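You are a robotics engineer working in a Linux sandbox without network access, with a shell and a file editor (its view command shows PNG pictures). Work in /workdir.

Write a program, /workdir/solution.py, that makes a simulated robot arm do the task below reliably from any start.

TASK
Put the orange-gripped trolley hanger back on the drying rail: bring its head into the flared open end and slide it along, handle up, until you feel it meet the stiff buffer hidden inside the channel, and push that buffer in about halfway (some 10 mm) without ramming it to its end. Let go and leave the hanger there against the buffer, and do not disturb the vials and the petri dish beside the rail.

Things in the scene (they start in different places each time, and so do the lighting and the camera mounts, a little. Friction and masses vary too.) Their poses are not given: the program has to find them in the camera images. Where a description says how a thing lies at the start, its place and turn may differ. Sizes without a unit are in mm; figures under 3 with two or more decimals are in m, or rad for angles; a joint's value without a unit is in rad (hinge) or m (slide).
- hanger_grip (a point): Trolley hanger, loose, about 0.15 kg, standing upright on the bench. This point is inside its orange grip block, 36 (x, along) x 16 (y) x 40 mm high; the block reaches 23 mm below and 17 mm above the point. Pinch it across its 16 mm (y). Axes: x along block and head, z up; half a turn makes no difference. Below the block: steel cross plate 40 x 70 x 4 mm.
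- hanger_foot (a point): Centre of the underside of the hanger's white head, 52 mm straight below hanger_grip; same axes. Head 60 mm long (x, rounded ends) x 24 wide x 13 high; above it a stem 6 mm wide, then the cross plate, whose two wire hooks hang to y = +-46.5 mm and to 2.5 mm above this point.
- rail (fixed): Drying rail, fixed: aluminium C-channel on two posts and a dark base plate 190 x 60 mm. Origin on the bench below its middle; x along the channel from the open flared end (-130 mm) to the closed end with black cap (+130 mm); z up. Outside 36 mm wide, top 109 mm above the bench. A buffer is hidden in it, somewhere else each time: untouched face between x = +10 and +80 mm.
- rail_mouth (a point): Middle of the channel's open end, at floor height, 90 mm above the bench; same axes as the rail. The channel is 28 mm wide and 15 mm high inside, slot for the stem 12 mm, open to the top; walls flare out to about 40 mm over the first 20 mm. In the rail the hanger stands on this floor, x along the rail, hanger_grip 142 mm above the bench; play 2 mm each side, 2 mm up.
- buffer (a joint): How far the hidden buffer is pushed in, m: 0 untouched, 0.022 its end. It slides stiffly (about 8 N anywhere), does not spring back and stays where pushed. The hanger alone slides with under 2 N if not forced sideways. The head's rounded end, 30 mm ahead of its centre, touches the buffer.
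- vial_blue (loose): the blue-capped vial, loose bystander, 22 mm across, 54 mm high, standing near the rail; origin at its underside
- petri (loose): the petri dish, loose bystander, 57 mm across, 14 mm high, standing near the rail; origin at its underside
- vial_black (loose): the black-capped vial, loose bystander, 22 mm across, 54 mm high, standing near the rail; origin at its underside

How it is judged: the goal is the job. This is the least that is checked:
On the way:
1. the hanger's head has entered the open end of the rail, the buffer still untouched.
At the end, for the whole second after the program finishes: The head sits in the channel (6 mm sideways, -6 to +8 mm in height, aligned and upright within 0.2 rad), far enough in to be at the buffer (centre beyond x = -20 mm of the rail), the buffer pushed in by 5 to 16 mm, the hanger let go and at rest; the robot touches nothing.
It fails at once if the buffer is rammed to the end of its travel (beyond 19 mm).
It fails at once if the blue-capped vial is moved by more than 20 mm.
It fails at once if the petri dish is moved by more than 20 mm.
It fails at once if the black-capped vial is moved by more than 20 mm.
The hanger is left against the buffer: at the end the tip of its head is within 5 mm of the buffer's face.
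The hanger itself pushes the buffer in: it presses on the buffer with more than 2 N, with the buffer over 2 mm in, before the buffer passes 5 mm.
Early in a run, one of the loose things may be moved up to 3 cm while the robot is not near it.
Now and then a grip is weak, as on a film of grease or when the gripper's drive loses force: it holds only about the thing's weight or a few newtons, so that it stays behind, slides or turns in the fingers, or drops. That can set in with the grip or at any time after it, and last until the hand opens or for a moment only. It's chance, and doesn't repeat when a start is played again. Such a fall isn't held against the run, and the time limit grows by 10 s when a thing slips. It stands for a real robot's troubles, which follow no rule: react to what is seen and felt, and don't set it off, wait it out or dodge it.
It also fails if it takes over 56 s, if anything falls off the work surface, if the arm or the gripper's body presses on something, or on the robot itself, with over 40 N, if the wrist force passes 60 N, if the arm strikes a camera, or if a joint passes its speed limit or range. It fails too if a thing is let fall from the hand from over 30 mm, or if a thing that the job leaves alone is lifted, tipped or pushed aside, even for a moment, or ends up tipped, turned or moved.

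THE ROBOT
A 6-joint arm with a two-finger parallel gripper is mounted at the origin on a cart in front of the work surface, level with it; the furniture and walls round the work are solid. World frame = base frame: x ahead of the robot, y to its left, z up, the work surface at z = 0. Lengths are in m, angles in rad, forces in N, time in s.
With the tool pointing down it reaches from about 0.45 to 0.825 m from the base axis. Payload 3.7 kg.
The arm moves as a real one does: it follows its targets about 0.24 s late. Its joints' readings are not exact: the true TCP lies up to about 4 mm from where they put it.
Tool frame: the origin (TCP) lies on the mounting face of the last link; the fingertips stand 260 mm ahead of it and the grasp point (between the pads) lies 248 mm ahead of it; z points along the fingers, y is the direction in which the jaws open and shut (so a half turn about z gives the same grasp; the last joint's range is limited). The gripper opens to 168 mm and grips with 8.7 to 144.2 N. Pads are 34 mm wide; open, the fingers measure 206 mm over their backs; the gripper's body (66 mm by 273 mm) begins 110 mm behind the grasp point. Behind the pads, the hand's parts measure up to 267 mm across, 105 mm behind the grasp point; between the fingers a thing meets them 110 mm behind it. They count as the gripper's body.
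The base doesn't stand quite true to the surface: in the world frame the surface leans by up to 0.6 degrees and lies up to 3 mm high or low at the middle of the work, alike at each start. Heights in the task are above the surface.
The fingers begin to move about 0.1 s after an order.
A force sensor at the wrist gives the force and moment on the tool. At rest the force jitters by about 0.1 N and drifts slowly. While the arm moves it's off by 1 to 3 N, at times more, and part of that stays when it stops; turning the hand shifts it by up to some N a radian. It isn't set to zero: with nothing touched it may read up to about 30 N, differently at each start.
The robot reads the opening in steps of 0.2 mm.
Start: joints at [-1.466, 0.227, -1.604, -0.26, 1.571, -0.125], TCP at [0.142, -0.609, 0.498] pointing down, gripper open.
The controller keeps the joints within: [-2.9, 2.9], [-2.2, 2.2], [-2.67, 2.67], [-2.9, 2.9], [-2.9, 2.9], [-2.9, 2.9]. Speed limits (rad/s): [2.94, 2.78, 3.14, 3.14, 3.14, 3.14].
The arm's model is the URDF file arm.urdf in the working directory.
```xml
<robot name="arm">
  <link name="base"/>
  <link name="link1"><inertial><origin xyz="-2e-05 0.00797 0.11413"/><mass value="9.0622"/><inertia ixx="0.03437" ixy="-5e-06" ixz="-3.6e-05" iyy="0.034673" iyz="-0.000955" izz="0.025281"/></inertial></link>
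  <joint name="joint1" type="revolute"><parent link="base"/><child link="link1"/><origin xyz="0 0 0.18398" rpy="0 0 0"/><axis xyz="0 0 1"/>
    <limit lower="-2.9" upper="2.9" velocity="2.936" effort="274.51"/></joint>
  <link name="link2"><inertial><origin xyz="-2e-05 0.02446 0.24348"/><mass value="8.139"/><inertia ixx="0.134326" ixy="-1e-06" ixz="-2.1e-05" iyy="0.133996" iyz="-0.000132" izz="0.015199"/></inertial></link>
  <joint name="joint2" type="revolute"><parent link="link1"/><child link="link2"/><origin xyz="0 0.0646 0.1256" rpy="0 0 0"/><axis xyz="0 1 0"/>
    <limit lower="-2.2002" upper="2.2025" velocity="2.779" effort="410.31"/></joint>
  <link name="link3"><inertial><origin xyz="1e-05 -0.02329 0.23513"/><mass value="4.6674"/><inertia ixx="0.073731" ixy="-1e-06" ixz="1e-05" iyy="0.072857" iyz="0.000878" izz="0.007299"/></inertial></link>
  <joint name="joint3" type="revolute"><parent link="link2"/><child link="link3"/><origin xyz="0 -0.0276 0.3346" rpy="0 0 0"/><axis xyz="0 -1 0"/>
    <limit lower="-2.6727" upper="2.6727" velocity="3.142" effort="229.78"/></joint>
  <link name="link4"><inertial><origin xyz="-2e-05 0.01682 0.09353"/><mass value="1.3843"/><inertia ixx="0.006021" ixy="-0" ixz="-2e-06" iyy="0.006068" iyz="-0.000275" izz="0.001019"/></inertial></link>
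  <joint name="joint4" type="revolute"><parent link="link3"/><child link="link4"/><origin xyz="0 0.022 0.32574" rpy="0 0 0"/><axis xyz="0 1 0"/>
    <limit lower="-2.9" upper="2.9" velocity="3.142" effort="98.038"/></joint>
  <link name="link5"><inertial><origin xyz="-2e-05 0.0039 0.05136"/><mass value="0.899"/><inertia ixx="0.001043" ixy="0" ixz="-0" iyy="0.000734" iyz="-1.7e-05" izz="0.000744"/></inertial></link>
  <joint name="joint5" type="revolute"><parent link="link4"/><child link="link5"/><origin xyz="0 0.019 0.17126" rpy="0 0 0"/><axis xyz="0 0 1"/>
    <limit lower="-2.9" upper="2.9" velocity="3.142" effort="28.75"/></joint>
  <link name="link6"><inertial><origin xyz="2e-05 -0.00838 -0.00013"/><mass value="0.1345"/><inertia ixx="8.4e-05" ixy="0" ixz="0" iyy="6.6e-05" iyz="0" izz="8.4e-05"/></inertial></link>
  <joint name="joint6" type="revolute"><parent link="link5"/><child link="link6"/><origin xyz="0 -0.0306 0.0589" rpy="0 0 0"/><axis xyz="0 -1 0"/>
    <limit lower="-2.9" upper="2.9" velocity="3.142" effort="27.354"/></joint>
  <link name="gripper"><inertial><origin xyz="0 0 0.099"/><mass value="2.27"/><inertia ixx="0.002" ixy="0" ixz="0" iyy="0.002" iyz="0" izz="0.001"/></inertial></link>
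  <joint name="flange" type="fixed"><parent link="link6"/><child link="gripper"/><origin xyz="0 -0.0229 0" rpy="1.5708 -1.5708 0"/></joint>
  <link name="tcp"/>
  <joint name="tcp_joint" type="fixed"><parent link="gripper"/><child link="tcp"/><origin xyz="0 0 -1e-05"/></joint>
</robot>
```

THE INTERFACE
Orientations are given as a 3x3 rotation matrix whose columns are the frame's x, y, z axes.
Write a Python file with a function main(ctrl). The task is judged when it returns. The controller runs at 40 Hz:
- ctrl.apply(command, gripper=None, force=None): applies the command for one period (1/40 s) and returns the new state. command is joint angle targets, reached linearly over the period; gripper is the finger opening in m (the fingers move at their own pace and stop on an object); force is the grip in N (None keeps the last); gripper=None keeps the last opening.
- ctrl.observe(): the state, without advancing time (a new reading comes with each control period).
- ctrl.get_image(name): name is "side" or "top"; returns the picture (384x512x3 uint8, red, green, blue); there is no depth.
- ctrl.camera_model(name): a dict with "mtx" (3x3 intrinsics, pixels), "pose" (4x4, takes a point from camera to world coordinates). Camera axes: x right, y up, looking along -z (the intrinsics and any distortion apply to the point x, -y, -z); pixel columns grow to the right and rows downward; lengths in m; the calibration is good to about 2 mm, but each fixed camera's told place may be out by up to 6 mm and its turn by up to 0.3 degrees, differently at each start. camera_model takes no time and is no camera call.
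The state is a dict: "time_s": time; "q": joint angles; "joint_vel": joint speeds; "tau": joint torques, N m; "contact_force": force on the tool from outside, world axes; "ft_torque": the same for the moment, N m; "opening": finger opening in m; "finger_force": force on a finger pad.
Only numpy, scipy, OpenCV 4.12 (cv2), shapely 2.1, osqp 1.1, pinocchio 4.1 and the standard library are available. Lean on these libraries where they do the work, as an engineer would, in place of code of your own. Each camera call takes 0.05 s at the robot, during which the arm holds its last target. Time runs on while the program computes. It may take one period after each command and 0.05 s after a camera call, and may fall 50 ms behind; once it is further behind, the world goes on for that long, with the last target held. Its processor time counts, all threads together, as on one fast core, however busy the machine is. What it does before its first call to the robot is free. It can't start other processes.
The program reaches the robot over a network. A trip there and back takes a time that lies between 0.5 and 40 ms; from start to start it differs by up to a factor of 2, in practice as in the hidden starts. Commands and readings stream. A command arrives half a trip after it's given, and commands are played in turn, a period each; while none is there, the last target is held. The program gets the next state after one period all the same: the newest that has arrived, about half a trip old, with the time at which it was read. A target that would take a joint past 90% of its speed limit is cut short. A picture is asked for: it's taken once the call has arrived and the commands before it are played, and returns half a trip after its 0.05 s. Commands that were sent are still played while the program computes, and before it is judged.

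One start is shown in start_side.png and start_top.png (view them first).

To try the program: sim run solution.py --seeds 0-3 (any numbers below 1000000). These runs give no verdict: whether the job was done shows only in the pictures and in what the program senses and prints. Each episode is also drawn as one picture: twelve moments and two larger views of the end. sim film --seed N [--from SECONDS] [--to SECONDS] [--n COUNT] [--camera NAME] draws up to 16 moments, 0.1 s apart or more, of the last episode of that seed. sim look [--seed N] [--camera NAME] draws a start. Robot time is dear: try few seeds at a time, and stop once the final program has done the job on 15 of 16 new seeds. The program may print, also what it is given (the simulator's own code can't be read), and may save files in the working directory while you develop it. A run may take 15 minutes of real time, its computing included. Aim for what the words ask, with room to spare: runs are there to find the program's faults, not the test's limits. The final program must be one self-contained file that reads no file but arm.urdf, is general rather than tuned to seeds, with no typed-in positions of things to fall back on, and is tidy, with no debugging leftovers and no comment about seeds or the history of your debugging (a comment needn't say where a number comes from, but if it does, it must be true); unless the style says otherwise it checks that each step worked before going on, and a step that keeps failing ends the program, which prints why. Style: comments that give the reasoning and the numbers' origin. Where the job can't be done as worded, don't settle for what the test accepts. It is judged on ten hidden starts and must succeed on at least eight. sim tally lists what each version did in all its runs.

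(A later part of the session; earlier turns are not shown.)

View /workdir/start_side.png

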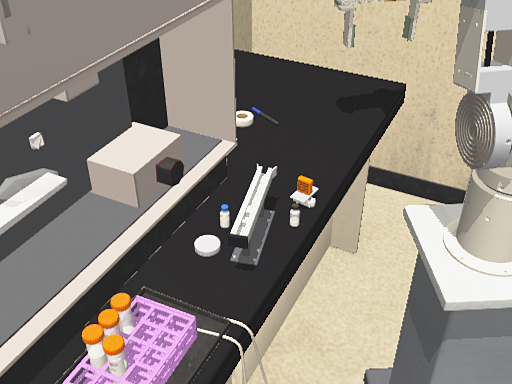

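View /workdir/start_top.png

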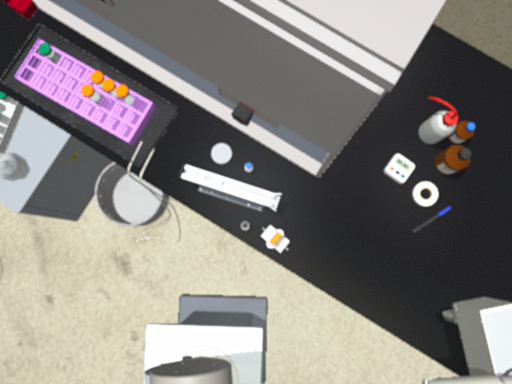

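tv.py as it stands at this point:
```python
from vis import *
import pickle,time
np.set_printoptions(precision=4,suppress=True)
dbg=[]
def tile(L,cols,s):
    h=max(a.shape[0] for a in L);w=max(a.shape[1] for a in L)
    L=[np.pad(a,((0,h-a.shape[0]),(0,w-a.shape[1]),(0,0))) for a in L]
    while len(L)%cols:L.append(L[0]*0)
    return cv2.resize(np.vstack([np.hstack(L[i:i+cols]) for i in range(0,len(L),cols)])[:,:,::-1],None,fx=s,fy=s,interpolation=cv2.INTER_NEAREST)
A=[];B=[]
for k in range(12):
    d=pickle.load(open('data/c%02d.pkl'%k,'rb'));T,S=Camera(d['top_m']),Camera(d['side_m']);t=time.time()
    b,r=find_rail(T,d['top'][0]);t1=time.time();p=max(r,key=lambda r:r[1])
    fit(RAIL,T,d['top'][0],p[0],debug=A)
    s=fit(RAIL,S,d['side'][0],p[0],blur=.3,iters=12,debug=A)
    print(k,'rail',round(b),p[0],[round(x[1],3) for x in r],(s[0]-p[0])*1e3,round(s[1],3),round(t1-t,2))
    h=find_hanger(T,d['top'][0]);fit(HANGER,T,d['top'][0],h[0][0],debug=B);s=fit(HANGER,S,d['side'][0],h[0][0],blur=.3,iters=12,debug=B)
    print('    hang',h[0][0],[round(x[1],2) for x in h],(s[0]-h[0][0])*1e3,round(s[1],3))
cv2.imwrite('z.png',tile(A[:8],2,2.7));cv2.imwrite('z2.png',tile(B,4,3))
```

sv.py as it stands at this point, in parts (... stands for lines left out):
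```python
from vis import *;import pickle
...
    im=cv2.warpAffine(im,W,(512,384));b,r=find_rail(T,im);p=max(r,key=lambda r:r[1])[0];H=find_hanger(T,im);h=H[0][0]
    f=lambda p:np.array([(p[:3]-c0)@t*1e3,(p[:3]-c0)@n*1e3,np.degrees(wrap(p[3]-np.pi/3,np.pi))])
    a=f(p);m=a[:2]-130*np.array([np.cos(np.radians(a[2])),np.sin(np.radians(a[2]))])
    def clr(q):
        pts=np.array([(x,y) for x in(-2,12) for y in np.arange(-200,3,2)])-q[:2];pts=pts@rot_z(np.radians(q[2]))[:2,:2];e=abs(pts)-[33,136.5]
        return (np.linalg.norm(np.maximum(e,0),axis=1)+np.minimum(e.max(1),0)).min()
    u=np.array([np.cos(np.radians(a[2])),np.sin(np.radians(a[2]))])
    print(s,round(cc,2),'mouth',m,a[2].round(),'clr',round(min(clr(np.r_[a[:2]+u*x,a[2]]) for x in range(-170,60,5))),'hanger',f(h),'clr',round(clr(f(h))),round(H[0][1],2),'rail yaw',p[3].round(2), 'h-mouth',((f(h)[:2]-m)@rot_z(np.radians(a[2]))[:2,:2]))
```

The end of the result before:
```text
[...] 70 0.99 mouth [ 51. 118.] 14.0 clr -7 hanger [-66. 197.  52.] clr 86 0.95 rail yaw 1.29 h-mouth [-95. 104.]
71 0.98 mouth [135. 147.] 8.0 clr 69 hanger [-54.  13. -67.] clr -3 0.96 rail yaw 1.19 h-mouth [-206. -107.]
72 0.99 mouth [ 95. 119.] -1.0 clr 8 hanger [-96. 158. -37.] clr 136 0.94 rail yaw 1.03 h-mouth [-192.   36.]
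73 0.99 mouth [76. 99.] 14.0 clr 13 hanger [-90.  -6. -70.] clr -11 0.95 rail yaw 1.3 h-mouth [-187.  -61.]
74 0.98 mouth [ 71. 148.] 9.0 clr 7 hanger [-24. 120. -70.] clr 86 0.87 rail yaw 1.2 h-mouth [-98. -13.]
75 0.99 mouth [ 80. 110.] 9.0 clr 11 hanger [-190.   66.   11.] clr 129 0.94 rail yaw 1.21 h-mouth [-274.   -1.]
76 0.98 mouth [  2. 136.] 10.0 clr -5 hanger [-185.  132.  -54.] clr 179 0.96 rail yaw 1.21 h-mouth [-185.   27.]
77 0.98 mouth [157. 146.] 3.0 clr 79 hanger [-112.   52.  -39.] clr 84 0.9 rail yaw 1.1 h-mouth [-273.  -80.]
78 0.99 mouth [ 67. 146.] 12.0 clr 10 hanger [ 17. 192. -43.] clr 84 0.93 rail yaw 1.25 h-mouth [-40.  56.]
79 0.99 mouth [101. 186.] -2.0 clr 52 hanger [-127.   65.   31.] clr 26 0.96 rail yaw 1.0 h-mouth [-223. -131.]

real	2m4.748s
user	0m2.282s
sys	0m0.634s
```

```bash
cd /workdir; cat > p_a.py <<'E'
"""Put the trolley hanger back on the drying rail and push the hidden buffer in halfway.

1. Find rail and hanger by fitting drawn models of them to the pictures.
2. Choose a pinch. The hand's body is 273 mm long and the rail runs close to the big
   instrument on the bench, so the hand may have to lean about its jaw axis to get by.
3. Fit the fingers in the same picture as the hanger. That cancels the errors of camera
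   and arm, and shows a hanger that has been moved or has slipped.
4. Slide in, giving way to side forces, feel the buffer, push it 10 mm and let go.

Lengths are in m unless written with MM; tables of shapes are in mm. A pose is
(x, y, z, yaw, lean): lean tips the top of a thing towards its own +x. The hand's pose is
that of its grasp point, the hanger's that of its foot.
"""
from collections import namedtuple

import cv2
import numpy as np
import pinocchio as pin
from scipy.sparse.csgraph import dijkstra

cv2.setNumThreads(1)  # all threads count as time, so more of them gain nothing

MM = 1e-3
DT = 1 / 40


class Failure(Exception):
    """The job cannot go on; the message says why."""


class Setback(Exception):
    """A step went wrong in a way that a fresh grip may cure."""


# ---------------------------------------------------------------- geometry

def wrap(angle, period=2 * np.pi):
    return (angle + period / 2) % period - period / 2


def rotation(yaw, lean=0.0):
    """Rz(yaw) Ry(lean), for numbers or arrays of them."""
    c, s, cl, sl = np.cos(yaw), np.sin(yaw), np.cos(lean), np.sin(lean)
    entries = np.broadcast_arrays(c * cl, -s, c * sl, s * cl, c, s * sl, -sl, 0.0, cl)
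    return np.stack(entries, -1).reshape(*entries[0].shape, 3, 3)


def shifted(pose, x=0.0, y=0.0, z=0.0):
    """The pose moved along its own level axes."""
    return pose + np.r_[rotation(pose[3]) @ [x, y, z], 0, 0]


def relative(pose, frame):
    """The place of a pose in the level axes of another."""
    return (pose[:3] - frame[:3]) @ rotation(frame[3])


# ---------------------------------------------------------------- drawn models

# Of two solids the one with the higher tier is drawn later. Both cameras look down,
# so a solid's tier is about the height at which it begins.
Solid = namedtuple("Solid", "tier corners faces paints")
PAINTS = {}  # (material, side) -> label; label 0 is the background


def prism(material, outline, z0, z1, tier=None, ramp=0.0):
    """An upright prism on an anticlockwise outline; ramp raises its -x end."""
    outline = np.array(outline, float)
    n, x = len(outline), outline[:, 0]
    rise = ramp * (x.max() - x) / np.ptp(x)
    corners = np.r_[np.c_[outline, z0 + rise], np.c_[outline, z1 + rise]] * MM
    faces, sides = [np.arange(n, 2 * n), np.arange(n)[::-1]], ["top", "bottom"]
    for i in range(n):
        j = (i + 1) % n
        faces.append(np.array([i, j, n + j, n + i]))
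        dx, dy = outline[j] - outline[i]
        sides.append(round(np.arctan2(dy, dx) / (np.pi / 2)) % 4)
    paints = [PAINTS.setdefault((material, side), len(PAINTS) + 1) for side in sides]
    return Solid((z0 if tier is None else tier) * MM, corners, faces, paints)


def rect(x0, x1, y0, y1):
    return [(x0, y0), (x1, y0), (x1, y1), (x0, y1)]


def pair(material, outline, *args, **kwargs):
    """A prism and its mirror image across y."""
    mirrored = [(x, -y) for x, y in outline[::-1]]
    return [prism(material, o, *args, **kwargs) for o in (outline, mirrored)]


# Sizes from the task; the mouth's two ramps, the cap and the split of a finger into
# pad and bone are read from the pictures.
_arc = np.radians(np.arange(-90, 91, 45))
_nose = np.c_[18 + 12 * np.cos(_arc), 12 * np.sin(_arc)]
HANGER = [prism("head", np.r_[_nose, -_nose], 0, 13),
          prism("plate", rect(-20, 20, -35, 35), 25, 29),
          prism("block", rect(-18, 18, -8, 8), 29, 69)]
BLOCK = HANGER[-1]
RAIL = [prism("base", rect(-95, 95, -30, 30), 0, 6, tier=-10),
        prism("floor", rect(-130, -110, -20, 20), 86, 90, tier=80, ramp=-6),
        prism("floor", rect(-110, 130, -18, 18), 86, 90, tier=81),
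        *pair("rail", [(-130, 21), (-110, 14), (-110, 18), (-130, 25)], 86, 109, tier=99),
        *pair("rail", rect(-110, 130, 14, 18), 86, 109, tier=100),
        *pair("rail", rect(-117, -110, 6, 16), 105, 109, tier=104, ramp=2),
        *pair("rail", rect(-110, 130, 6, 18), 105, 109),
        prism("cap", rect(130, 135, -19, 19), 85, 110, tier=106)]
HAND_BODY = [prism("body", rect(-33, 33, -137, 137), 100, 248)]


def fingers(opening):
    y = opening / 2 / MM
    return (pair("pad", rect(-17, 17, y, y + 8), -12, 55, tier=0)
            + pair("finger", rect(-15, 15, y + 8, y + 19), -12, 110, tier=0))


class Camera:
    FINE = 4  # models are drawn this much finer than the picture, for sub-pixel edges

    def __init__(self, name, model, blur):
        self.name, self.blur = name, blur
        self.mtx = np.asarray(model["mtx"], float)
        pose = np.asarray(model["pose"], float)
        self.axes, self.eye = pose[:3, :3] * [1, -1, -1], pose[:3, 3]

    def project(self, points):
        p = (points - self.eye) @ self.axes @ self.mtx.T
        return p[..., :2] / p[..., 2:]

    def on_plane(self, pixels, z):
        rays = np.insert(pixels, 2, 1.0, axis=-1) @ np.linalg.inv(self.mtx).T @ self.axes.T
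        return self.eye + rays * (z - self.eye[2]) / rays[..., 2:]

    def place(self, solids, pose, tier=None):
        """The solids at a pose, their corners in pixels. Of two solids on one tier the
        one on the camera's side comes later."""
        R = rotation(pose[3], pose[4])
        nearer = 0.01 * np.sign((self.eye - pose[:3]) @ R[:, 1])
        base = pose[2] if tier is None else tier
        return [s._replace(tier=base + s.tier + nearer * s.corners[:, 1].mean(),
                           corners=self.project(s.corners @ R.T + pose[:3])) for s in solids]

    def draw(self, placed, window):
        """A picture of paint labels, FINE times finer than the window."""
        x0, y0, w, h = window
        labels = np.zeros((h * self.FINE, w * self.FINE), np.uint8)
        for solid in sorted(placed, key=lambda s: s.tier):
            fine = (solid.corners - [x0, y0] + 0.5) * self.FINE - 0.5
            fixed = np.round(fine * 16).astype(np.int32)  # 4 binary places
            for face, paint in zip(solid.faces, solid.paints):
                if cv2.contourArea(fixed[face], oriented=True) < 0:  # faces the camera
                    cv2.fillConvexPoly(labels, fixed[face], paint, cv2.LINE_8, 4)
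        return labels

    def labels(self, placed, window):
        """Paint labels at the picture's own size."""
        return self.draw(placed, window)[self.FINE // 2::self.FINE, self.FINE // 2::self.FINE]


def window_round(placed, image, margin):
    corners = np.concatenate([s.corners for s in placed])
    size = np.array(image.shape[1::-1])
    low = np.clip(corners.min(0).astype(int) - margin, 0, size - 8)
    high = np.clip(corners.max(0).astype(int) + margin + 1, low + 8, size)
    return (*map(int, low), *map(int, high - low))


def crop(image, window):
    x0, y0, w, h = window
    return image[y0:y0 + h, x0:x0 + w]


def fit(camera, image, scene, steps, window, backdrop=None, hidden=None):
    """Gauss-Newton fit of scene(params), a list of placed solids, to the picture.

    Params start at 0 and steps are their finite differences, about half a pixel each.
    Each face takes its colour from the picture, so the lighting need not be known.
    Returns the params and the correlation of drawing and picture.
    """
    raw = crop(image, window)
    usable = np.ones(raw.shape[:2]) if hidden is None else 1.0 - hidden
    behind = None if backdrop is None else cv2.resize(
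        crop(backdrop, window), None, fx=camera.FINE, fy=camera.FINE,
        interpolation=cv2.INTER_NEAREST)
    params = np.zeros(len(steps))
    for blur in (2.0, 1.5, 1.1, 0.8, 0.6, 0.6, 0.6):  # pixels, coarse to fine
        labels = camera.labels(scene(params), window)
        colours = np.zeros((256, 1, 3), np.uint8)
        for paint in np.unique(labels):
            face = ((labels == paint) * usable).astype(np.uint8)
            core = cv2.erode(face, None)  # edge pixels are of mixed colour
            if face.any():
                colours[paint] = np.median(raw[(core if core.sum() > 5 else face) > 0], axis=0)

        def render(p):
            fine = camera.draw(scene(p), window)
            drawn = cv2.LUT(cv2.merge([fine] * 3), colours)
            if behind is not None:
                cv2.copyTo(behind, cv2.compare(fine, 0, cv2.CMP_EQ), drawn)
            drawn = cv2.resize(drawn, window[2:], interpolation=cv2.INTER_AREA)
            return cv2.GaussianBlur(drawn.astype(np.float32), (0, 0), np.hypot(blur, camera.blur))

        seen, drawn = cv2.GaussianBlur(raw.astype(np.float32), (0, 0), blur), render(params)
        error = seen - drawn
        # Cauchy weights: what is far off in colour (a vial, a shadow) counts for little.
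        weight = np.repeat((usable / (1 + (error ** 2).sum(2) / 60 ** 2)).ravel(), 3)
        J = np.stack([(render(params + d) - render(params - d)).ravel() / 2
                      for d in np.diag(steps)])
        change = np.linalg.solve((J * weight) @ J.T + 100 * np.eye(len(steps)),
                                 (J * weight) @ error.ravel())
        params += np.clip(change, -4, 4) * steps
    near = cv2.dilate((labels > 0).astype(np.uint8), None, iterations=2) * usable > 0
    match = np.corrcoef(seen[near].ravel(), drawn[near].ravel())[0, 1] if near.any() else 0.0
    return params, match


def orange(image):
    """Mask of the grip's colour: orange in shade, yellow where the light saturates red."""
    return cv2.inRange(cv2.cvtColor(image, cv2.COLOR_RGB2HSV), (6, 170, 70), (32, 255, 255))


def best_shift(picture, template, reach):
    """Pixel shift of a template that matches a picture larger by reach all round."""
    score = cv2.matchTemplate(picture.astype(np.float32), template.astype(np.float32),
                              cv2.TM_CCOEFF_NORMED)
    return np.array(cv2.minMaxLoc(score)[3]) - reach


# ---------------------------------------------------------------- seeing

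# What one look at hand and hanger gives, in the arm's own coordinates.
Sight = namedtuple("Sight", "hanger rail")


class Eyes:
    def __init__(self, ctrl):
        self.ctrl = ctrl
        # The top camera's pictures are the softer ones.
        self.side = Camera("side", ctrl.camera_model("side"), blur=0.3)
        self.top = Camera("top", ctrl.camera_model("top"), blur=0.8)
        self.rail = {}      # camera -> the rail's pose as that camera has it
        self.backdrop = {}  # camera -> the scene without hand and hanger

    @staticmethod
    def fit_alone(camera, image, solids, pose, radius):
        """Refine place and yaw of a thing that stands on the bench."""
        def moved(p):
            return pose + [p[0], p[1], 0, p[2], 0]
        params, match = fit(camera, image, lambda p: camera.place(solids, moved(p)),
                            np.array([1.2, 1.2, 1.5 / radius]) * MM,
                            window_round(camera.place(solids, pose), image, 7))
        return moved(params), match

    @staticmethod
    def snap(camera, picture, scene, pose, paints, height, reach):
        """Move a pose to where the given paints of scene(pose) best cover the picture."""
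        own = [s for s in scene if s.paints[0] in paints]
        x0, y0, w, h = window = window_round(own, picture, 5)
        template = np.isin(camera.labels(scene, window), paints)
        padded = np.pad(picture, reach)
        shift = best_shift(crop(padded, (x0, y0, w + 2 * reach, h + 2 * reach)), template, reach)
        centre = pose[:3] + [0, 0, height]
        return pose + np.r_[camera.on_plane(camera.project(centre) + shift, centre[2]) - centre, 0, 0]

    def find_rail(self):
        """The rail's pose, averaged over both cameras."""
        top, side = self.ctrl.get_image("top"), self.ctrl.get_image("side")
        # Search all the arm can reach, at the channel's height, for a bright bar of
        # 260 x 32 mm that is darker on both sides.
        cell = 5 * MM
        xs, ys = np.arange(0.1, 0.9, cell), np.arange(-0.7, 0.7, cell)
        grid = np.stack(np.broadcast_arrays(xs, ys[:, None], 0.1), -1)
        plan = cv2.remap(top.min(2), self.top.project(grid).astype(np.float32), None,
                         cv2.INTER_LINEAR).astype(np.float32)
        X, Y = np.meshgrid(*[np.arange(-28, 29) * cell] * 2)
        found = []
        for yaw in np.radians(np.arange(0, 180, 4)):
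            along, across = X * np.cos(yaw) + Y * np.sin(yaw), Y * np.cos(yaw) - X * np.sin(yaw)
            strips = [(abs(along) < 0.13) & (abs(across - y) < half)
                      for y, half in ((0, 0.016), (0.032, 0.008), (-0.032, 0.008))]
            bar, left, right = (cv2.filter2D(plan, -1, s / s.sum()) for s in strips)
            _, contrast, _, (i, j) = cv2.minMaxLoc(bar - np.maximum(left, right))
            found.append((contrast, xs[i], ys[j], yaw))
        _, x, y, yaw = max(found)
        # Which end is the mouth? Try both; flare and black cap decide the match.
        metal = [p for (material, _), p in PAINTS.items() if material in ("rail", "floor")]
        ends = []
        for turn in (0, np.pi):
            above, match = self.fit_alone(self.top, top, RAIL, np.array([x, y, 0, yaw + turn, 0]), 0.13)
            guess = self.snap(self.side, side.min(2), self.side.place(RAIL, above), above, metal, 0.1, 12)
            beside, side_match = self.fit_alone(self.side, side, RAIL, guess, 0.13)
            ends.append((match + side_match, match, above, beside))
        _, match, above, beside = max(ends, key=lambda end: end[0])
        # The cameras' stated errors allow them to differ by some 25 mm and 0.02 rad.
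        if match < 0.9 or np.linalg.norm(relative(above, beside)) > 0.035 or abs(above[3] - beside[3]) > 0.03:
            raise Failure("the rail was not found in both pictures")
        above[3] = beside[3] = (above[3] + beside[3]) / 2
        self.rail = {self.top: above, self.side: beside}
        self.backdrop = {self.top: top, self.side: side}
        return (above + beside) / 2

    def find_hanger(self):
        """The pose of a hanger upright on the bench, seen from above, or None."""
        image = self.ctrl.get_image("top")
        count, blobs, stats, _ = cv2.connectedComponentsWithStats(orange(image))
        best, best_match = None, 0.85  # the hanger matches about 0.95, orange tube caps 0.8
        for k in range(1, count):
            if 40 < stats[k, cv2.CC_STAT_AREA] < 250:  # the block covers about 100 pixels
                points = self.top.on_plane(np.argwhere(blobs == k)[:, ::-1], 0.06)[:, :2]
                long_axis = np.linalg.eigh(np.cov(points.T))[1][:, 1]
                guess = np.r_[points.mean(0), 0, np.arctan2(*long_axis[::-1]), 0]
                pose, match = self.fit_alone(self.top, image, HANGER, guess, 0.04)
                if match > best_match:
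                    best, best_match = pose, match
        if best is None:
            return None
        # Halfway to where the side camera would have it, which halves the likely error.
        return best + (self.rail[self.side] - self.rail[self.top]) / 2

    def erase(self, hanger):
        """Paint the hanger out of the backdrops with the colour of the bench round it."""
        for camera, image in self.backdrop.items():
            patch = crop(image, window_round(camera.place(HANGER, hanger), image, 14))
            patch[:] = np.percentile(patch.reshape(-1, 3), 30, axis=0)

    def look(self, hand, opening, hanger, rail, held):
        """Hanger and rail as seen next to the fingers, or None if no camera shows the block.

        Heights are taken as given. A hanger that has sunk in the fingers therefore seems,
        to the side camera, to have come 1.5 times as far towards it.
        """
        for camera in (self.side, self.top):
            sight = self.look_with(camera, hand, opening, hanger, rail, held)
            if sight:
                return sight
        return None

    def look_with(self, camera, hand, opening, hanger, rail, held):
        image = self.ctrl.get_image(camera.name)
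        offset = (self.rail[camera] - rail) * [1, 1, 0, 0, 0]  # camera less arm, as known so far
        hand_seen, hanger_seen = hand + offset, hanger + offset
        jaws, fixed = fingers(opening), camera.place(RAIL, self.rail[camera])
        body = camera.place(HAND_BODY, hand_seen, tier=1.0)

        def scene(p):
            return (fixed + camera.place(HANGER, hanger_seen + [p[0], p[1], 0, sum(p[4:]), 0])
                    + camera.place(jaws, hand_seen + [p[2], p[3], 0, 0, 0], hanger[2] + BLOCK.tier))

        def block_shown(p, window):
            return np.isin(camera.labels(scene(p) + body, window), BLOCK.paints)

        # Start from the orange patch: 24 pixels of reach cover a hanger moved by 30 mm.
        mask, still = orange(image) > 0, np.zeros(4)
        near = window_round(camera.place([BLOCK], hanger_seen), image, 24)
        if min(block_shown(still, near).sum(), crop(mask, near).sum()) < 25:
            return None
        shift = self.snap(camera, mask, scene(still) + body, hanger_seen, BLOCK.paints, 0.05, 24) - hanger_seen
        hanger_seen = hanger_seen + shift
        if held and np.linalg.norm(shift) < 0.015:
            hand_seen = hand_seen + shift
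        window = window_round(camera.place(HANGER, hanger_seen) + camera.place(jaws[:2], hand_seen), image, 8)
        hidden = cv2.dilate(camera.labels(body, window), None, iterations=3) > 0
        steps = np.array([1.2 * MM] * 4 + ([] if held else [0.04]))  # held, its yaw is the hand's
        p, match = fit(camera, image, scene, steps, window, self.backdrop[camera], hidden)
        drawn, seen = block_shown(p, window), crop(mask, window)
        overlap = (drawn & seen).sum() / max((drawn | seen).sum(), 1)
        offset = hand_seen + [p[2], p[3], 0, 0, 0] - hand
        self.last = (camera, image, scene(p) + body, window, match, overlap, offset)  #DEV
        if match < 0.75 or overlap < 0.55:
            return None
        return Sight(hanger_seen + [p[0], p[1], 0, sum(p[4:]), 0] - offset, self.rail[camera] - offset)
E
cat > tv.py <<'E'
from p_a import *
import pickle,time,p_a
np.set_printoptions(precision=1,suppress=True)
class C:
    def __init__(s,m,i): s.m,s.i=m,i
    def camera_model(s,n): return s.m[n]
    def get_image(s,n): return s.i[n].copy()
def overlay(last,s=6):
    cam,im,sc,w=last[:4];lab=cam.draw(sc,w);a=cv2.resize(crop(im,w)[:,:,::-1],None,fx=s,fy=s,interpolation=cv2.INTER_CUBIC)
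    lab=cv2.resize(lab,a.shape[1::-1],interpolation=0);e=(lab!=np.roll(lab,1,0))|(lab!=np.roll(lab,1,1));a[e]=(255,255,0);return a
def tile(L,cols):
    h=max(a.shape[0] for a in L);w=max(a.shape[1] for a in L)
    L=[np.pad(a,((0,h-a.shape[0]),(0,w-a.shape[1]),(0,0))) for a in L]
    while len(L)%cols:L.append(L[0]*0)
    return np.vstack([np.hstack(L[i:i+cols]) for i in range(0,len(L),cols)])
if __name__=='__main__':
  for k in range(12):
    d=pickle.load(open('data/c%02d.pkl'%k,'rb'));e=Eyes(C({n:d[n+'_m'] for n in('top','side')},{n:d[n][0] for n in('top','side')}));t=time.time()
    r=e.find_rail();t1=time.time();h=e.find_hanger();print(k,r*1e3,(e.rail[e.side]-e.rail[e.top])*1e3,h*1e3,round(t1-t,2),round(time.time()-t1,2))
  d=pickle.load(open('e1.pkl','rb'));c=C(dict(top=d['T'],side=d['S']),dict(top=d['it'],side=d['is_']));e=Eyes(c);r=e.find_rail();h=e.find_hanger();e.erase(h);L=[]
  for i,(tag,p,it,is_) in enumerate(d['ims']):
    c.i=dict(top=it,side=is_);hand=np.r_[p,0];held=2<=i<=7;hg=shifted(hand,z=-.054) if held else (h if i<2 else np.r_[hand[:2],.09,hand[3],0]);t=time.time()
    s=e.look(hand,.016 if held else .05,hg,r,held);print(tag,round(time.time()-t,2),'%.2f %.2f'%e.last[4:6],e.last[6]*1e3,s and (relative(s.hanger,hand)*1e3,relative(s.hanger,s.rail)*1e3));L.append(overlay(e.last))
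  cv2.imwrite('z.png',tile(L,5))
E
python tv.py
```

View /workdir/z.png

```text
0 [ 505.9    2.3   -0.  1004.4    0. ] [-4.7 12.2 -0.   0.   0. ] [ 447.5 -213.    -0.  1702.7    0. ] 0.78 0.09
1 [ 565.5   13.1   -0.  1284.3    0. ] [ 2.2 -5.9 -0.   0.   0. ] [ 346.3 -422.8   -0.   678.8    0. ] 0.69 0.09
2 [ 524.2  -12.2   -0.  1174.3    0. ] [-0.7  3.  -0.   0.   0. ] [ 507.4 -321.2   -0.   998.6    0. ] 0.73 0.11
3 [ 552.4   41.2   -0.  1024.7    0. ] [ 6.2  4.5 -0.   0.   0. ] [  417.1  -289.     -0.  -2439.9     0. ] 0.76 0.11
4 [ 565.9   -1.1   -0.  1027.1    0. ] [ 1.1 12.6 -0.   0.   0. ] [ 438.2 -369.9   -0.  1156.3    0. ] 0.74 0.11
5 [ 505.1  -44.2   -0.  1086.7    0. ] [-0.7  0.9 -0.   0.   0. ] [ 460.2 -312.8   -0.  3128.1    0. ] 0.67 0.1
6 [ 483.   -86.7   -0.  1114.1    0. ] [-0.9  9.  -0.   0.   0. ] [ 473.2 -326.2   -0.  2175.3    0. ] 0.7 0.11
7 [ 575.2    5.7   -0.  1070.3    0. ] [-1.1  4.3 -0.   0.   0. ] [ 410.9 -200.3   -0.  1721.3    0. ] 0.73 0.08
8 [ 559.6   19.1   -0.  1235.7    0. ] [-2.8 -6.1 -0.   0.   0. ] [  348.1  -277.1    -0.  -2703.7     0. ] 0.64 0.08
9 [ 543.7   12.    -0.  1045.     0. ] [-0.1  9.8 -0.   0.   0. ] [ 352.5 -298.2   -0.  1332.4    0. ] 0.7 0.1
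10 [ 507.2 -120.6   -0.  1012.1    0. ] [15.7 -2.3 -0.   0.   0. ] [ 392.  -267.6   -0.  2504.9    0. ] 0.68 0.08
11 [ 554.3    1.2   -0.  1235.     0. ] [-5.2 14.4 -0.   0.   0. ] [ 466.6 -197.8   -0.  2070.5    0. ] 0.66 0.1
hover 0.1 0.96 0.83 [-4.6 -1.5  0.   0.   0. ] (array([  -1. ,    7.5, -130.3]), array([-487. ,   85.7,    0. ]))
down 0.08 0.96 0.87 [-4.7 -0.   0.   0.   0. ] (array([  1.3,   8.4, -54.9]), array([-487.7,   86.2,    0. ]))
grip 0.07 0.95 0.67 [-4.8 -1.5  0.   0.   0. ] (array([  0.6,   2.2, -54. ]), array([-484.9,   91. ,   -0. ]))
lift 0.07 0.95 0.67 [-4.9 -2.9  0.   0.   0. ] (array([ -0.7,   1.8, -54. ]), array([-484.8,   90.6,   90. ]))
carry 0.08 0.94 0.84 [-3.3 -0.8  0.   0.   0. ] (array([  1.4,   0.7, -54. ]), array([-180.5,    4.3,   90.3]))
enter 0.08 0.93 0.85 [-2.7 -0.2  0.   0.   0. ] (array([  2.4,   0.1, -54. ]), array([-70.6,   2.1,  90. ]))
slide 0.09 0.92 0.85 [-2.3 -0.9 -0.   0.   0. ] (array([  1.8,  -0.2, -54. ]), array([ 1.9,  1.6, 89.8]))
push 0.09 0.91 0.88 [-2.3 -0.5 -0.   0.   0. ] (array([  2.4,   0. , -54. ]), array([ 8.8,  1.4, 89.8]))
open 0.1 0.88 0.79 [-2.3 -3.5  0.   0.   0. ] (array([  0.1,   0. , -54.1]), array([10.7,  0.9, 90. ]))
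open 0.11 0.87 0.79 [-2.4 -3.7  0.   0.   0. ] (array([ -0.1,   0.2, -94.3]), array([10.4,  0.8, 90. ]))
```

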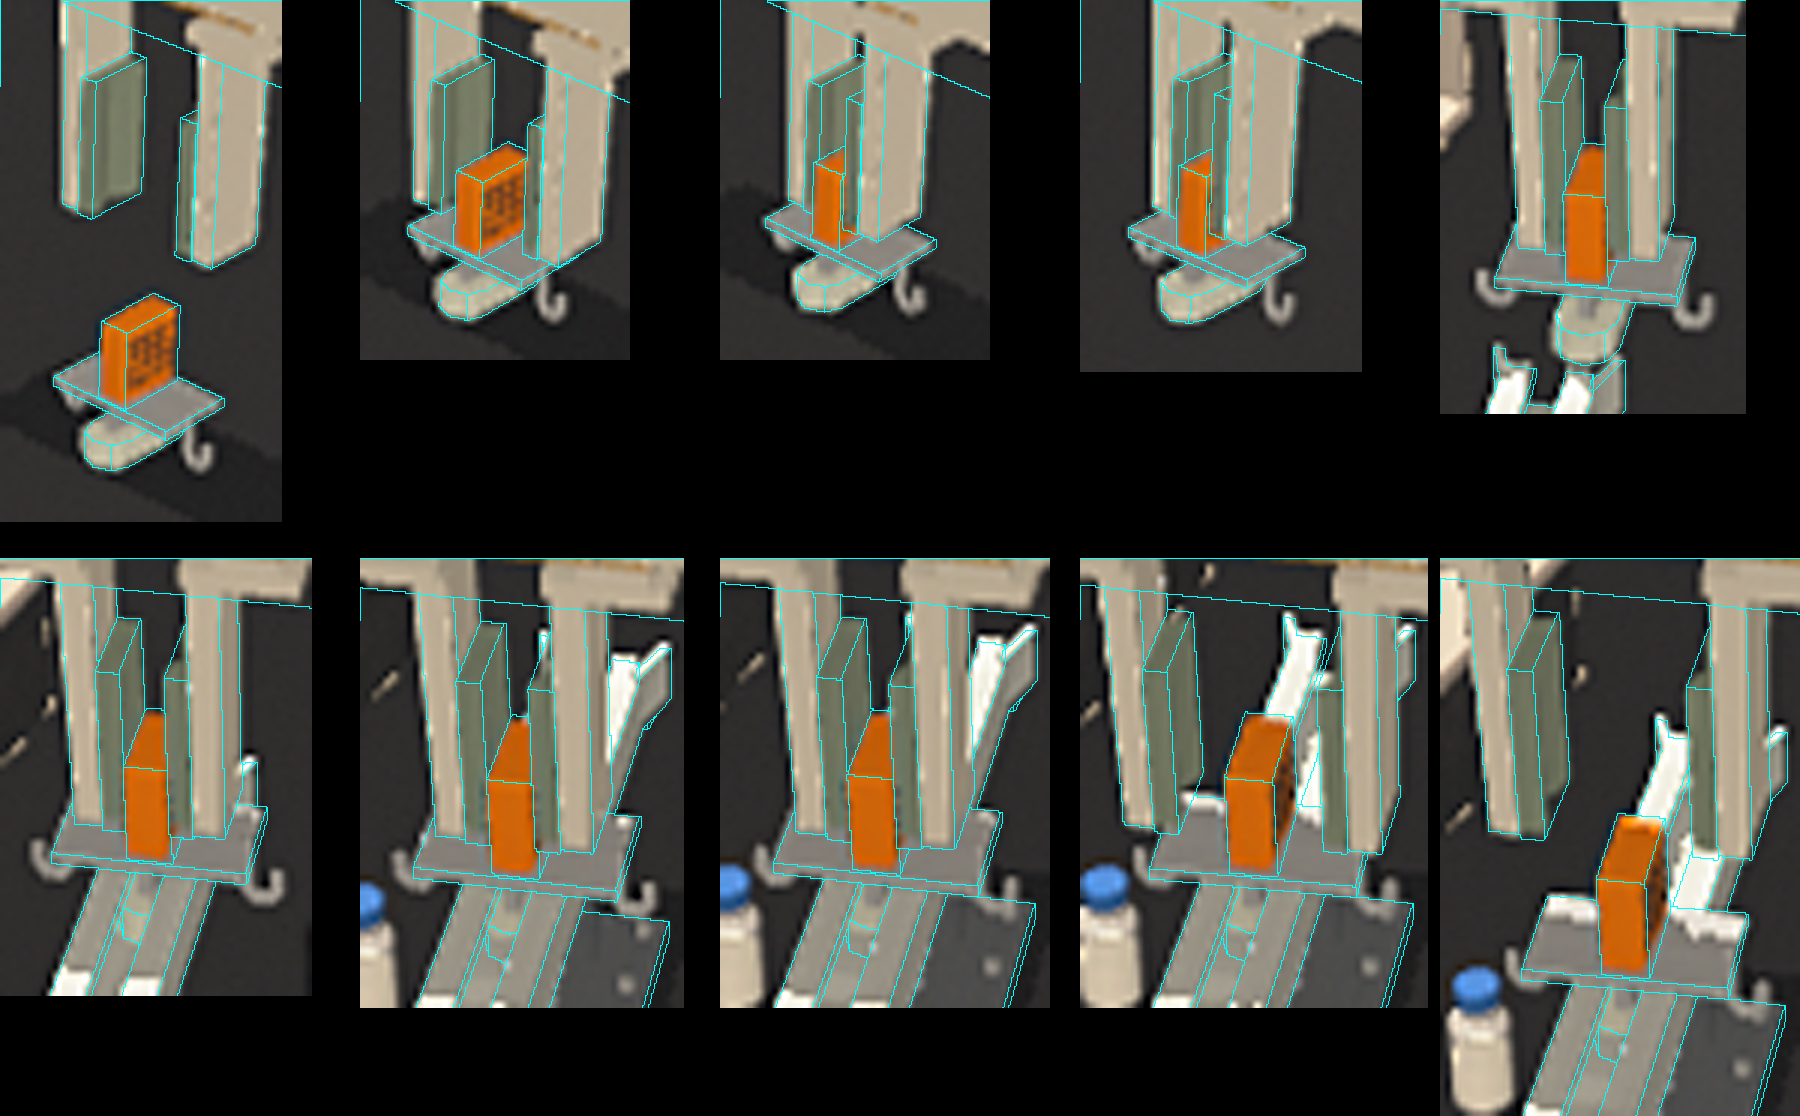

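```bash
cd /workdir; cat > p_b.py <<'E'


# ---------------------------------------------------------------- arm model

class Kinematics:
    TOOL = 0.248  # mounting face to grasp point
    DOWN = np.diag([1.0, -1.0, -1.0])

    def __init__(self):
        self.model = pin.buildModelFromUrdf("arm.urdf")
        self.data = self.model.createData()
        self.tcp = self.model.getFrameId("tcp")

    def grasp_point(self, q):
        pin.framesForwardKinematics(self.model, self.data, np.asarray(q, float))
        tcp = self.data.oMf[self.tcp]
        return tcp.translation + self.TOOL * tcp.rotation[:, 2]

    def pose(self, q):
        point = self.grasp_point(q)
        R = self.data.oMf[self.tcp].rotation @ self.DOWN
        return np.r_[point, np.arctan2(-R[0, 1], R[1, 1]), np.arctan2(-R[2, 0], R[2, 2])]

    def solve(self, pose, q):
        """Newton steps from q to the hand pose; None if it is out of comfortable reach."""
        R = rotation(pose[3], pose[4]) @ self.DOWN
        place, q = pose[:3] - self.TOOL * R[:, 2], np.array(q, float)
        for _ in range(15):
            J = pin.computeFrameJacobian(self.model, self.data, q, self.tcp, pin.LOCAL_WORLD_ALIGNED)
            tcp = pin.updateFramePlacement(self.model, self.data, self.tcp)
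            error = np.concatenate([place - tcp.translation, pin.log3(R @ tcp.rotation.T)])
            if abs(error).max() < 1e-5:
                return q
            step = np.linalg.solve(J, error)
            q += step * min(1.0, 0.5 / abs(step).max())
        return None

    @staticmethod
    def comfortable(q):
        """Inside the joint ranges, clear of singular poses, and folded no tighter than at
        the stated inner reach of 0.45 m (elbow 2.45 rad), where the wrist nears the base."""
        return (q is not None and abs(q[[0, 5]]).max() < 2.8 and -2.45 < q[2] < -0.4
                and abs(q[1]) < 1.5 and abs(q[3]) < 1.7 and 0.4 < q[4] < 2.74)


# ---------------------------------------------------------------- planning

def boxes(*limits):
    """Rows of x0, x1, y0, y1, z0, z1 in mm -> centres and half sizes."""
    ends = np.array(limits, float).reshape(-1, 3, 2) * MM
    return ends.mean(2), np.diff(ends)[..., 0] / 2


# The fixed furniture, triangulated from both cameras and averaged over a dozen pairs of
# pictures. Its frame is at the instrument's near corner: x along its front, y out of it.
FURNITURE_POSE = np.array([0.555, -0.294, 0.0, np.pi / 3, 0.0])
FURNITURE = boxes((-3, 13, -500, 3, 0, 900),       # side wall
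                  (0, 800, -500, 3, 0, 113),       # sill
                  (0, 800, -500, 20, 455, 900),    # front above the opening
                  (155, 340, -300, -45, 0, 205),   # housing inside
                  (215, 270, -50, 0, 0, 197),      # its knob
                  (-330, -140, -400, -175, 0, 250))  # bottles
RAIL_BOXES = boxes((-131, -110, -25, 25, 80, 111), (-110, 135, -19, 19, 85, 110),
                   (-95, 95, -30, 30, 0, 6), (-80, 80, -12, 12, 0, 85))
HANGER_BOXES = boxes((-30, 30, -12, 12, 0, 13), (-20, 20, -35, 35, 25, 29), (-2, 2, -47, 47, 2, 29))
OPEN = 0.038  # 11 mm to spare on each side of the block, and hardly wider than the plate
HAND_BOXES = boxes((-17, 17, -38, 38, -12, 110),     # fingers at that opening
                   (-25, 25, -70, 70, 92, 110),      # their carriages
                   (-33, 33, -137, 137, 110, 248),   # body
                   (-45, 45, -45, 45, 248, 345))     # wrist

GRIP_HEIGHT = 0.052
FLOOR = 0.091     # the foot's height in the channel: floor plus half the 2 mm of play
START_X = -0.172  # the hanger's centre when its nose is 12 mm short of the mouth
LAST_X = 0.068    # farthest face (80) less the nose (30), plus the push and 8 mm of error
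HOVER = 0.06      # along the fingers; their tips then stand above block and vials
TRANSIT = 0.16    # height of the empty hand on its way, fingertips well above the rail


def gap(moving, poses, fixed, frame):
    """For each pose a lower bound on the distance between two sets of boxes: the widest
    gap along the 15 separating axes of a pair of boxes. Negative means overlap."""
    (centre_a, half_a), (centre_b, half_b) = moving, fixed
    to_frame = rotation(frame[3])
    R = to_frame.T @ rotation(poses[:, 3], poses[:, 4])
    own, unit = R.transpose(0, 2, 1), np.broadcast_to(np.eye(3), R.shape)
    crossed = np.cross(own[:, :, None], unit[:, None]).reshape(-1, 9, 3)
    crossed /= np.maximum(np.linalg.norm(crossed, axis=2, keepdims=True), 1e-6)
    axes = np.concatenate([own, unit, crossed], 1)
    centres = centre_a @ own + ((poses[:, :3] - frame[:3]) @ to_frame)[:, None]
    apart = abs((axes @ centres.transpose(0, 2, 1))[..., None] - (axes @ centre_b.T)[:, :, None])
    reach = (abs(axes @ R) @ half_a.T)[..., None] + (abs(axes) @ half_b.T)[:, :, None]
    return (apart - reach).max(1).min((1, 2))


def between(a, b):
    """Poses from a to b, so close that no part of the hand moves over 12 mm between two."""
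    return np.linspace(a, b, int(sweep(b - a) / 0.012) + 2)


def sweep(change):
    """About how far the hand's corners travel in a change of pose."""
    return (np.linalg.norm(change[..., :3], axis=-1)
            + 0.17 * abs(change[..., 3]) + 0.25 * abs(change[..., 4]))


def pinch_height(lean):
    """Grasp point above the foot: raised so that the lower corner of a leaning fingertip
    (12 mm ahead, 17 aside) stays as far above the cross plate as an upright tip does."""
    return GRIP_HEIGHT + (12 * np.cos(lean) + 17 * abs(np.sin(lean)) - 12) * MM


def carried(hand):
    """Pose of the hanger in a hand (or hands) at the given pose."""
    hanger = np.array(hand)
    hanger[..., 2] -= pinch_height(hanger[..., 4])
    hanger[..., 4] = 0
    return hanger


def backed_off(hand, distance):
    return hand + np.r_[rotation(hand[3], hand[4])[:, 2] * distance, 0, 0]


def on_rail(rail, x, yaw, lean):
    """Hand pose that holds the hanger at x in the channel."""
    return np.r_[shifted(rail, x, 0, FLOOR + pinch_height(lean))[:3], yaw, lean]


# A way to do the job. lift and carry are lists of hand poses; carry ends before the mouth.
Plan = namedtuple("Plan", "grasp lift carry")


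class Planner:
    ROOMY = 0.02   # clearance worth a detour
    TIGHT = 0.005  # least clearance, about the error left after a look

    def __init__(self, kinematics, q):
        self.kinematics, self.home_q = kinematics, np.array(q)
        self.home = kinematics.pose(q)
        self.rail = None

    def reachable(self, poses):
        for pose in poses:
            # Seed on the start's branch: swing the base round and give joint 6 the rest.
            swing = np.arctan2(pose[1], pose[0]) - np.arctan2(self.home[1], self.home[0])
            seed = self.home_q + [swing, 0, 0, 0, 0, swing - (pose[3] - self.home[3])]
            if not self.kinematics.comfortable(self.kinematics.solve(pose, seed)):
                return False
        return True

    def clearance(self, poses, loaded):
        """Least distance of the hand, and of its load, from furniture and rail."""
        parts = [(HAND_BOXES, poses)] + ([(HANGER_BOXES, carried(poses))] if loaded else [])
        return np.min([gap(part, at, fixed, frame) for part, at in parts for fixed, frame in
                       ((FURNITURE, FURNITURE_POSE), (RAIL_BOXES, self.rail))], axis=0)

    def route(self, start, goal, height, loaded):
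        """Waypoints to the goal, or None: the shortest way through a cloud of via poses at
        the given height, its legs checked only when they are about to be used."""
        ends = np.array([start, goal])
        rng = np.random.default_rng(0)
        vias = start + rng.uniform(-0.1, 1.1, (300, 1)) * (goal - start)
        vias += rng.normal(size=vias.shape) * [0.06, 0.06, 0, 0.35, 0]
        vias[:, 2] = height
        if loaded:
            vias[:, 4] = start[4]
        room, end_room = self.clearance(vias, loaded), self.clearance(ends, loaded)
        for wanted in (self.ROOMY, 2 * self.TIGHT):
            nodes = np.r_[ends, vias[room > wanted + 0.005][:70]]
            length = sweep(nodes[:, None] - nodes) + 0.05  # each corner costs a stop
            good = set()
            for _ in range(120):
                _, before = dijkstra(length, indices=1, return_predecessors=True)
                if before[0] < 0:
                    break
                way = [0]
                while way[-1] != 1:
                    way.append(before[way[-1]])
                for i, j in zip(way, way[1:]):
                    if (i, j) in good:
                        continue
                    poses = between(nodes[i], nodes[j])
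                    # Near its ends the way may be as tight as they are, opening up from there.
                    allowed = (end_room - MM + 0.15 * sweep(poses[:, None] - ends)).min(1)
                    if not self.reachable([nodes[j]]):
                        length[j] = length[:, j] = np.inf
                    elif (np.all(self.clearance(poses, loaded) > np.minimum(wanted, allowed))
                          and self.reachable(poses[3::5])):
                        good.add((i, j))
                        continue
                    length[i, j] = length[j, i] = np.inf
                    break
                else:
                    return list(nodes[way[1:]])
        return None

    def lift(self, grasp):
        """Poses that raise the hanger to the channel's height, and their clearance. From
        under the rail's overhang it first moves aside, as little as will do."""
        options = []
        for aside in (0.0, 0.012, 0.024, 0.036):
            for angle in np.arange(8 if aside else 1) * np.pi / 4:
                x, y = aside * np.cos(angle), aside * np.sin(angle)
                way = [shifted(grasp, z=0.025), shifted(grasp, x, y, 0.035), shifted(grasp, x, y, FLOOR)]
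                poses = np.r_[between(way[0], way[1])[1:], between(way[1], way[2])]
                options.append((self.clearance(poses, True).min(), way if aside else way[::2]))
            room, way = max(options, key=lambda option: option[0])
            if room > 2 * self.TIGHT:
                break
        return way, room

    def run_clearance(self, lean, first_x=START_X):
        """Clearance of the hand along the rail, lean counted towards the closed end."""
        run = between(*(on_rail(self.rail, x, self.rail[3], lean) for x in (first_x, LAST_X)))
        return gap(HAND_BOXES, run, FURNITURE, FURNITURE_POSE).min()

    def shortfall(self, room):
        """Cost of a clearance, in the radians of lean that are worth paying to avoid it."""
        return 1.5 * max(0.0, 1 - room / self.ROOMY) ** 1.5

    def grasps(self, hanger, hand):
        """(cost, pose) of each pinch that is clear, hanger and hand being alike after a half turn."""
        for lean in np.radians(np.arange(-50, 51, 5)):
            grasp = np.r_[hanger[:2], hanger[2] + pinch_height(lean), hanger[3], lean]
            room = self.clearance(between(backed_off(grasp, HOVER), grasp), False).min()
            if room < self.TIGHT:
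                continue
            for turns in (-1, 0, 1):
                yaw = hand[3] + wrap(hanger[3] - hand[3], np.pi) + turns * np.pi
                pose = np.r_[grasp[:3], yaw, lean * np.round(np.cos(yaw - hanger[3]))]
                if abs(yaw - hand[3]) < 4.0:
                    yield abs(lean) + self.shortfall(room) + 2 * sweep((pose - hand) * [0, 0, 0, 1, 1]), pose

    def plan(self, hanger, hand):
        """The cheapest Plan that takes the hanger from the bench to the mouth, or None."""
        run_room = {k: self.run_clearance(np.radians(k)) for k in range(-50, 51, 5)}
        options = []
        for cost, grasp in self.grasps(hanger, hand):
            for turn in wrap(self.rail[3] - grasp[3], np.pi) + np.array([-np.pi, 0, np.pi]):
                yaw = grasp[3] + turn
                room = run_room[round(np.degrees(grasp[4] * np.cos(yaw - self.rail[3])))]
                if room > self.TIGHT and abs(turn) < 3.6:
                    options.append((cost + self.shortfall(room) + 0.15 * abs(turn), grasp, yaw))
        tries = 0
        for _, grasp, yaw in sorted(options, key=lambda option: option[0]):
            mouth, end = (on_rail(self.rail, x, yaw, grasp[4]) for x in (START_X, LAST_X))
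            if not self.reachable([grasp, backed_off(grasp, HOVER), mouth, end]):
                continue
            lift, room = self.lift(grasp)
            if room < self.TIGHT or not self.reachable(lift[-1:]):
                continue
            carry = self.route(lift[-1], mouth, mouth[2], True)
            if carry:
                return Plan(grasp, lift, carry)
            tries += 1
            if tries == 4:  # searching costs the robot's time too
                break
        return None
E
sed -i 's/^    print(s,round(cc,2)/    out.append((s,p,h));print(s,round(cc,2)/' sv.py; echo "pickle.dump(out,open('survey.pkl','wb'))" >> sv.py; python sv.py >/dev/null
cat > tp.py <<'E'
exec(open('p_a.py').read()+open('p_b.py').read())
import pickle,time
np.set_printoptions(precision=0,suppress=True)
K=Kinematics();P=Planner(K,[-1.466,0.227,-1.604,-0.26,1.571,-0.125])
for s,p,h in pickle.load(open('survey.pkl','rb')):
    P.rail=np.r_[p,0];t=time.time();pl=P.plan(np.r_[h,0],P.home);t1=time.time()
    if pl is None: print(s,'NONE',round(t1-t,2),[round(P.run_clearance(np.radians(k))*1e3) for k in range(0,51,10)],sorted({round(np.degrees(g[4]*np.cos(g[3]-h[3]))) for c,g in P.grasps(np.r_[h,0],P.home) if P.reachable([g])}));continue
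    r=P.route(P.home,backed_off(pl.grasp,HOVER),TRANSIT,False)
    fw=pl.grasp[4]*np.cos(pl.carry[-1][3]-p[3])
    print(s,'lean',round(np.degrees(fw)),'turn',round(np.degrees(pl.carry[-1][3]-pl.grasp[3])),'clr',np.array([P.clearance(pl.grasp[None],False)[0],P.lift(pl.grasp)[1],P.run_clearance(fw)])*1e3,'n',r and len(r),len(pl.lift),len(pl.carry),'t %.2f %.2f'%(t1-t,time.time()-t1))
E
python tp.py
```

```text
0 lean 0 turn -40 clr [47. 47. 56.] n 2 2 1 t 0.03 0.02
1 lean 0 turn 35 clr [148. 148.  26.] n 1 2 3 t 0.36 0.01
2 lean 0 turn -6 clr [78. 78. 33.] n 1 2 2 t 0.08 0.01
3 lean -5 turn 11 clr [18. 13. 13.] n 1 2 3 t 0.17 0.01
4 lean 0 turn 18 clr [58. 50. 56.] n 1 2 2 t 0.03 0.01
5 lean 0 turn 63 clr [44. 31. 20.] n 1 2 2 t 0.06 0.01
6 lean 15 turn -62 clr [11. 11. 17.] n 2 2 3 t 0.07 0.03
7 lean 0 turn -38 clr [49. 64. 47.] n 1 2 1 t 0.02 0.01
8 lean 5 turn 47 clr [92. 92. 52.] n 1 2 2 t 0.03 0.01
9 lean 0 turn -48 clr [33. 45. 45.] n 1 2 1 t 0.02 0.01
10 lean 0 turn -17 clr [54. 54. 34.] n 1 2 1 t 0.03 0.01
11 NONE 0.01 [0, -5, -5, -5, -5, 0] [-20, -15, -10, -5, 0]
12 lean -5 turn 72 clr [27. 22. 29.] n 2 2 2 t 0.08 0.01
13 lean 15 turn 138 clr [ 5.  5. 48.] n 2 3 3 t 0.07 0.22
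14 lean 0 turn -4 clr [80. 80. 56.] n 1 2 3 t 0.15 0.01
15 lean 0 turn 16 clr [ 6. 12. 64.] n 2 3 1 t 0.03 0.06
16 lean 0 turn 4 clr [56. 56. 32.] n 1 2 2 t 0.07 0.01
17 NONE 0.02 [56, 51, 43, 41, 39, 39] []
18 lean 0 turn -23 clr [97. 97. 56.] n 1 2 1 t 0.03 0.01
19 lean -10 turn 14 clr [20. 20. 20.] n 1 2 2 t 0.05 0.01
20 lean -5 turn 31 clr [35. 35. 34.] n 1 2 2 t 0.04 0.01
21 lean 0 turn -54 clr [49. 64. 64.] n 1 2 1 t 0.02 0.01
22 lean -15 turn 1 clr [16. 12. 15.] n 1 3 2 t 0.04 0.01
23 lean -25 turn 77 clr [ 8. 14. 54.] n 1 3 1 t 0.03 0.01
24 lean -5 turn 77 clr [23. 13.  7.] n 2 2 3 t 0.14 0.01
25 lean 0 turn -64 clr [33. 37. 41.] n 1 2 2 t 0.03 0.01
26 lean -25 turn -51 clr [ 9. 15. 10.] n 1 3 3 t 0.61 0.01
27 lean 0 turn 75 clr [64. 64. 53.] n 1 2 2 t 0.06 0.01
28 lean 0 turn -70 clr [27. 24. 52.] n 1 2 2 t 0.04 0.01
29 lean 0 turn -57 clr [33. 51. 33.] n 1 2 1 t 0.02 0.01
30 lean 0 turn -54 clr [79. 64. 22.] n 1 2 2 t 0.03 0.01
31 lean 0 turn -69 clr [33. 33. 39.] n 1 2 2 t 0.03 0.01
32 lean 0 turn -37 clr [92. 92. 12.] n 1 2 2 t 0.04 0.01
33 NONE 0.02 [13, 13, 13, 18, 20, 20] []
34 lean 10 turn -14 clr [27. 27. 25.] n 2 2 1 t 0.03 0.06
35 NONE 1.07 [0, -36, -16, 4, 17, 0] [5, 10, 15, 20, 25, 30, 35, 40, 45, 50]
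36 lean 0 turn 54 clr [110. 110.  56.] n 1 2 2 t 0.04 0.01
37 lean 0 turn 65 clr [84. 72. 56.] n 1 2 2 t 0.08 0.01
38 lean 10 turn -61 clr [21. 21. 21.] n 1 2 2 t 0.03 0.01
39 lean 25 turn 4 clr [ 7. 14. 17.] n 3 3 3 t 0.06 0.11
40 lean 0 turn 82 clr [75. 86. 56.] n 1 2 1 t 0.03 0.01
41 lean 0 turn 46 clr [20. 13. 15.] n 1 2 3 t 0.34 0.01
42 lean 0 turn -4 clr [59. 59. 10.] n 1 2 2 t 0.05 0.01
43 lean 25 turn 70 clr [40. 48.  6.] n 1 2 2 t 0.03 0.01
44 lean 0 turn -89 clr [25. 16. 21.] n 1 2 2 t 0.03 0.01
45 NONE 0.92 [0, -16, -16, -3, 16, 29] [-5, 0, 5, 10, 15, 20, 25, 30, 35, 40, 45, 50]
46 lean -5 turn 8 clr [20. 16.  7.] n 1 2 2 t 0.03 0.01
47 lean -5 turn 67 clr [28. 23. 28.] n 1 2 2 t 0.03 0.01
48 lean 0 turn 80 clr [33. 45. 10.] n 1 2 2 t 0.04 0.01
49 lean 0 turn 41 clr [27. 20. 56.] n 1 2 2 t 0.08 0.01
50 lean 0 turn 52 clr [180. 180.  39.] n 1 2 3 t 0.11 0.01
51 lean 0 turn -67 clr [74. 71. 48.] n 1 2 2 t 0.04 0.01
52 lean 0 turn 6 clr [58. 49. 51.] n 1 2 2 t 0.03 0.01
53 lean 5 turn -114 clr [20. 14. 23.] n 1 2 2 t 0.03 0.01
54 lean 25 turn 13 clr [20. 38. 22.] n 2 2 1 t 0.03 0.01
55 lean 0 turn -70 clr [64. 64. 51.] n 1 2 1 t 0.03 0.01
56 lean 0 turn 35 clr [51. 40. 33.] n 1 2 3 t 0.09 0.01
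57 lean 0 turn 45 clr [83. 83. 35.] n 1 2 2 t 0.03 0.01
58 lean 0 turn 69 clr [51. 86. 48.] n 1 2 1 t 0.02 0.01
59 NONE 0.01 [0, -20, -20, -20, -6, 0] [-50, -45, -40, -35, -30, -25, -20, -15, -10]
60 NONE 1.26 [48, 51, 43, 32, 23, 21] [30, 35, 40, 45, 50]
61 lean 0 turn -31 clr [31. 31.  6.] n 1 2 2 t 0.46 0.01
62 lean -5 turn 0 clr [93. 93. 21.] n 1 2 2 t 0.05 0.01
63 lean 10 turn 57 clr [63. 63. 51.] n 1 2 1 t 0.02 0.01
64 lean 0 turn 7 clr [28. 28. 20.] n 1 2 2 t 0.06 0.01
65 lean 0 turn -56 clr [47. 52. 28.] n 1 2 1 t 0.02 0.01
66 lean 0 turn -67 clr [33. 40. 44.] n 1 2 2 t 0.03 0.01
67 lean 0 turn -50 clr [41. 64. 39.] n 1 2 1 t 0.02 0.01
68 lean 0 turn -76 clr [49. 49. 22.] n 1 2 2 t 0.04 0.01
69 lean 0 turn 7 clr [25. 25. 41.] n 1 2 3 t 0.12 0.01
70 lean 15 turn 141 clr [34. 34. 19.] n 1 2 3 t 0.23 0.01
71 lean -10 turn 75 clr [10. 15. 23.] n 1 3 3 t 0.17 0.01
72 lean 10 turn 36 clr [64. 56. 24.] n 1 2 3 t 0.12 0.01
73 lean 15 turn -96 clr [18. 18. 33.] n 1 2 2 t 0.03 0.01
74 lean 10 turn -102 clr [47. 50. 24.] n 1 2 2 t 0.03 0.01
75 lean 5 turn -2 clr [102. 102.  18.] n 1 2 4 t 0.21 0.01
76 NONE 0.02 [0, -6, -6, -4, 15, 32] [-25, -20, -15, -10, -5, 0, 5, 10, 15, 20]
77 lean 0 turn 42 clr [62. 62. 54.] n 1 2 2 t 0.10 0.01
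78 lean 5 turn 55 clr [25. 17. 17.] n 1 2 3 t 0.08 0.01
79 lean 0 turn -34 clr [25. 25. 50.] n 1 2 2 t 0.04 0.01
```

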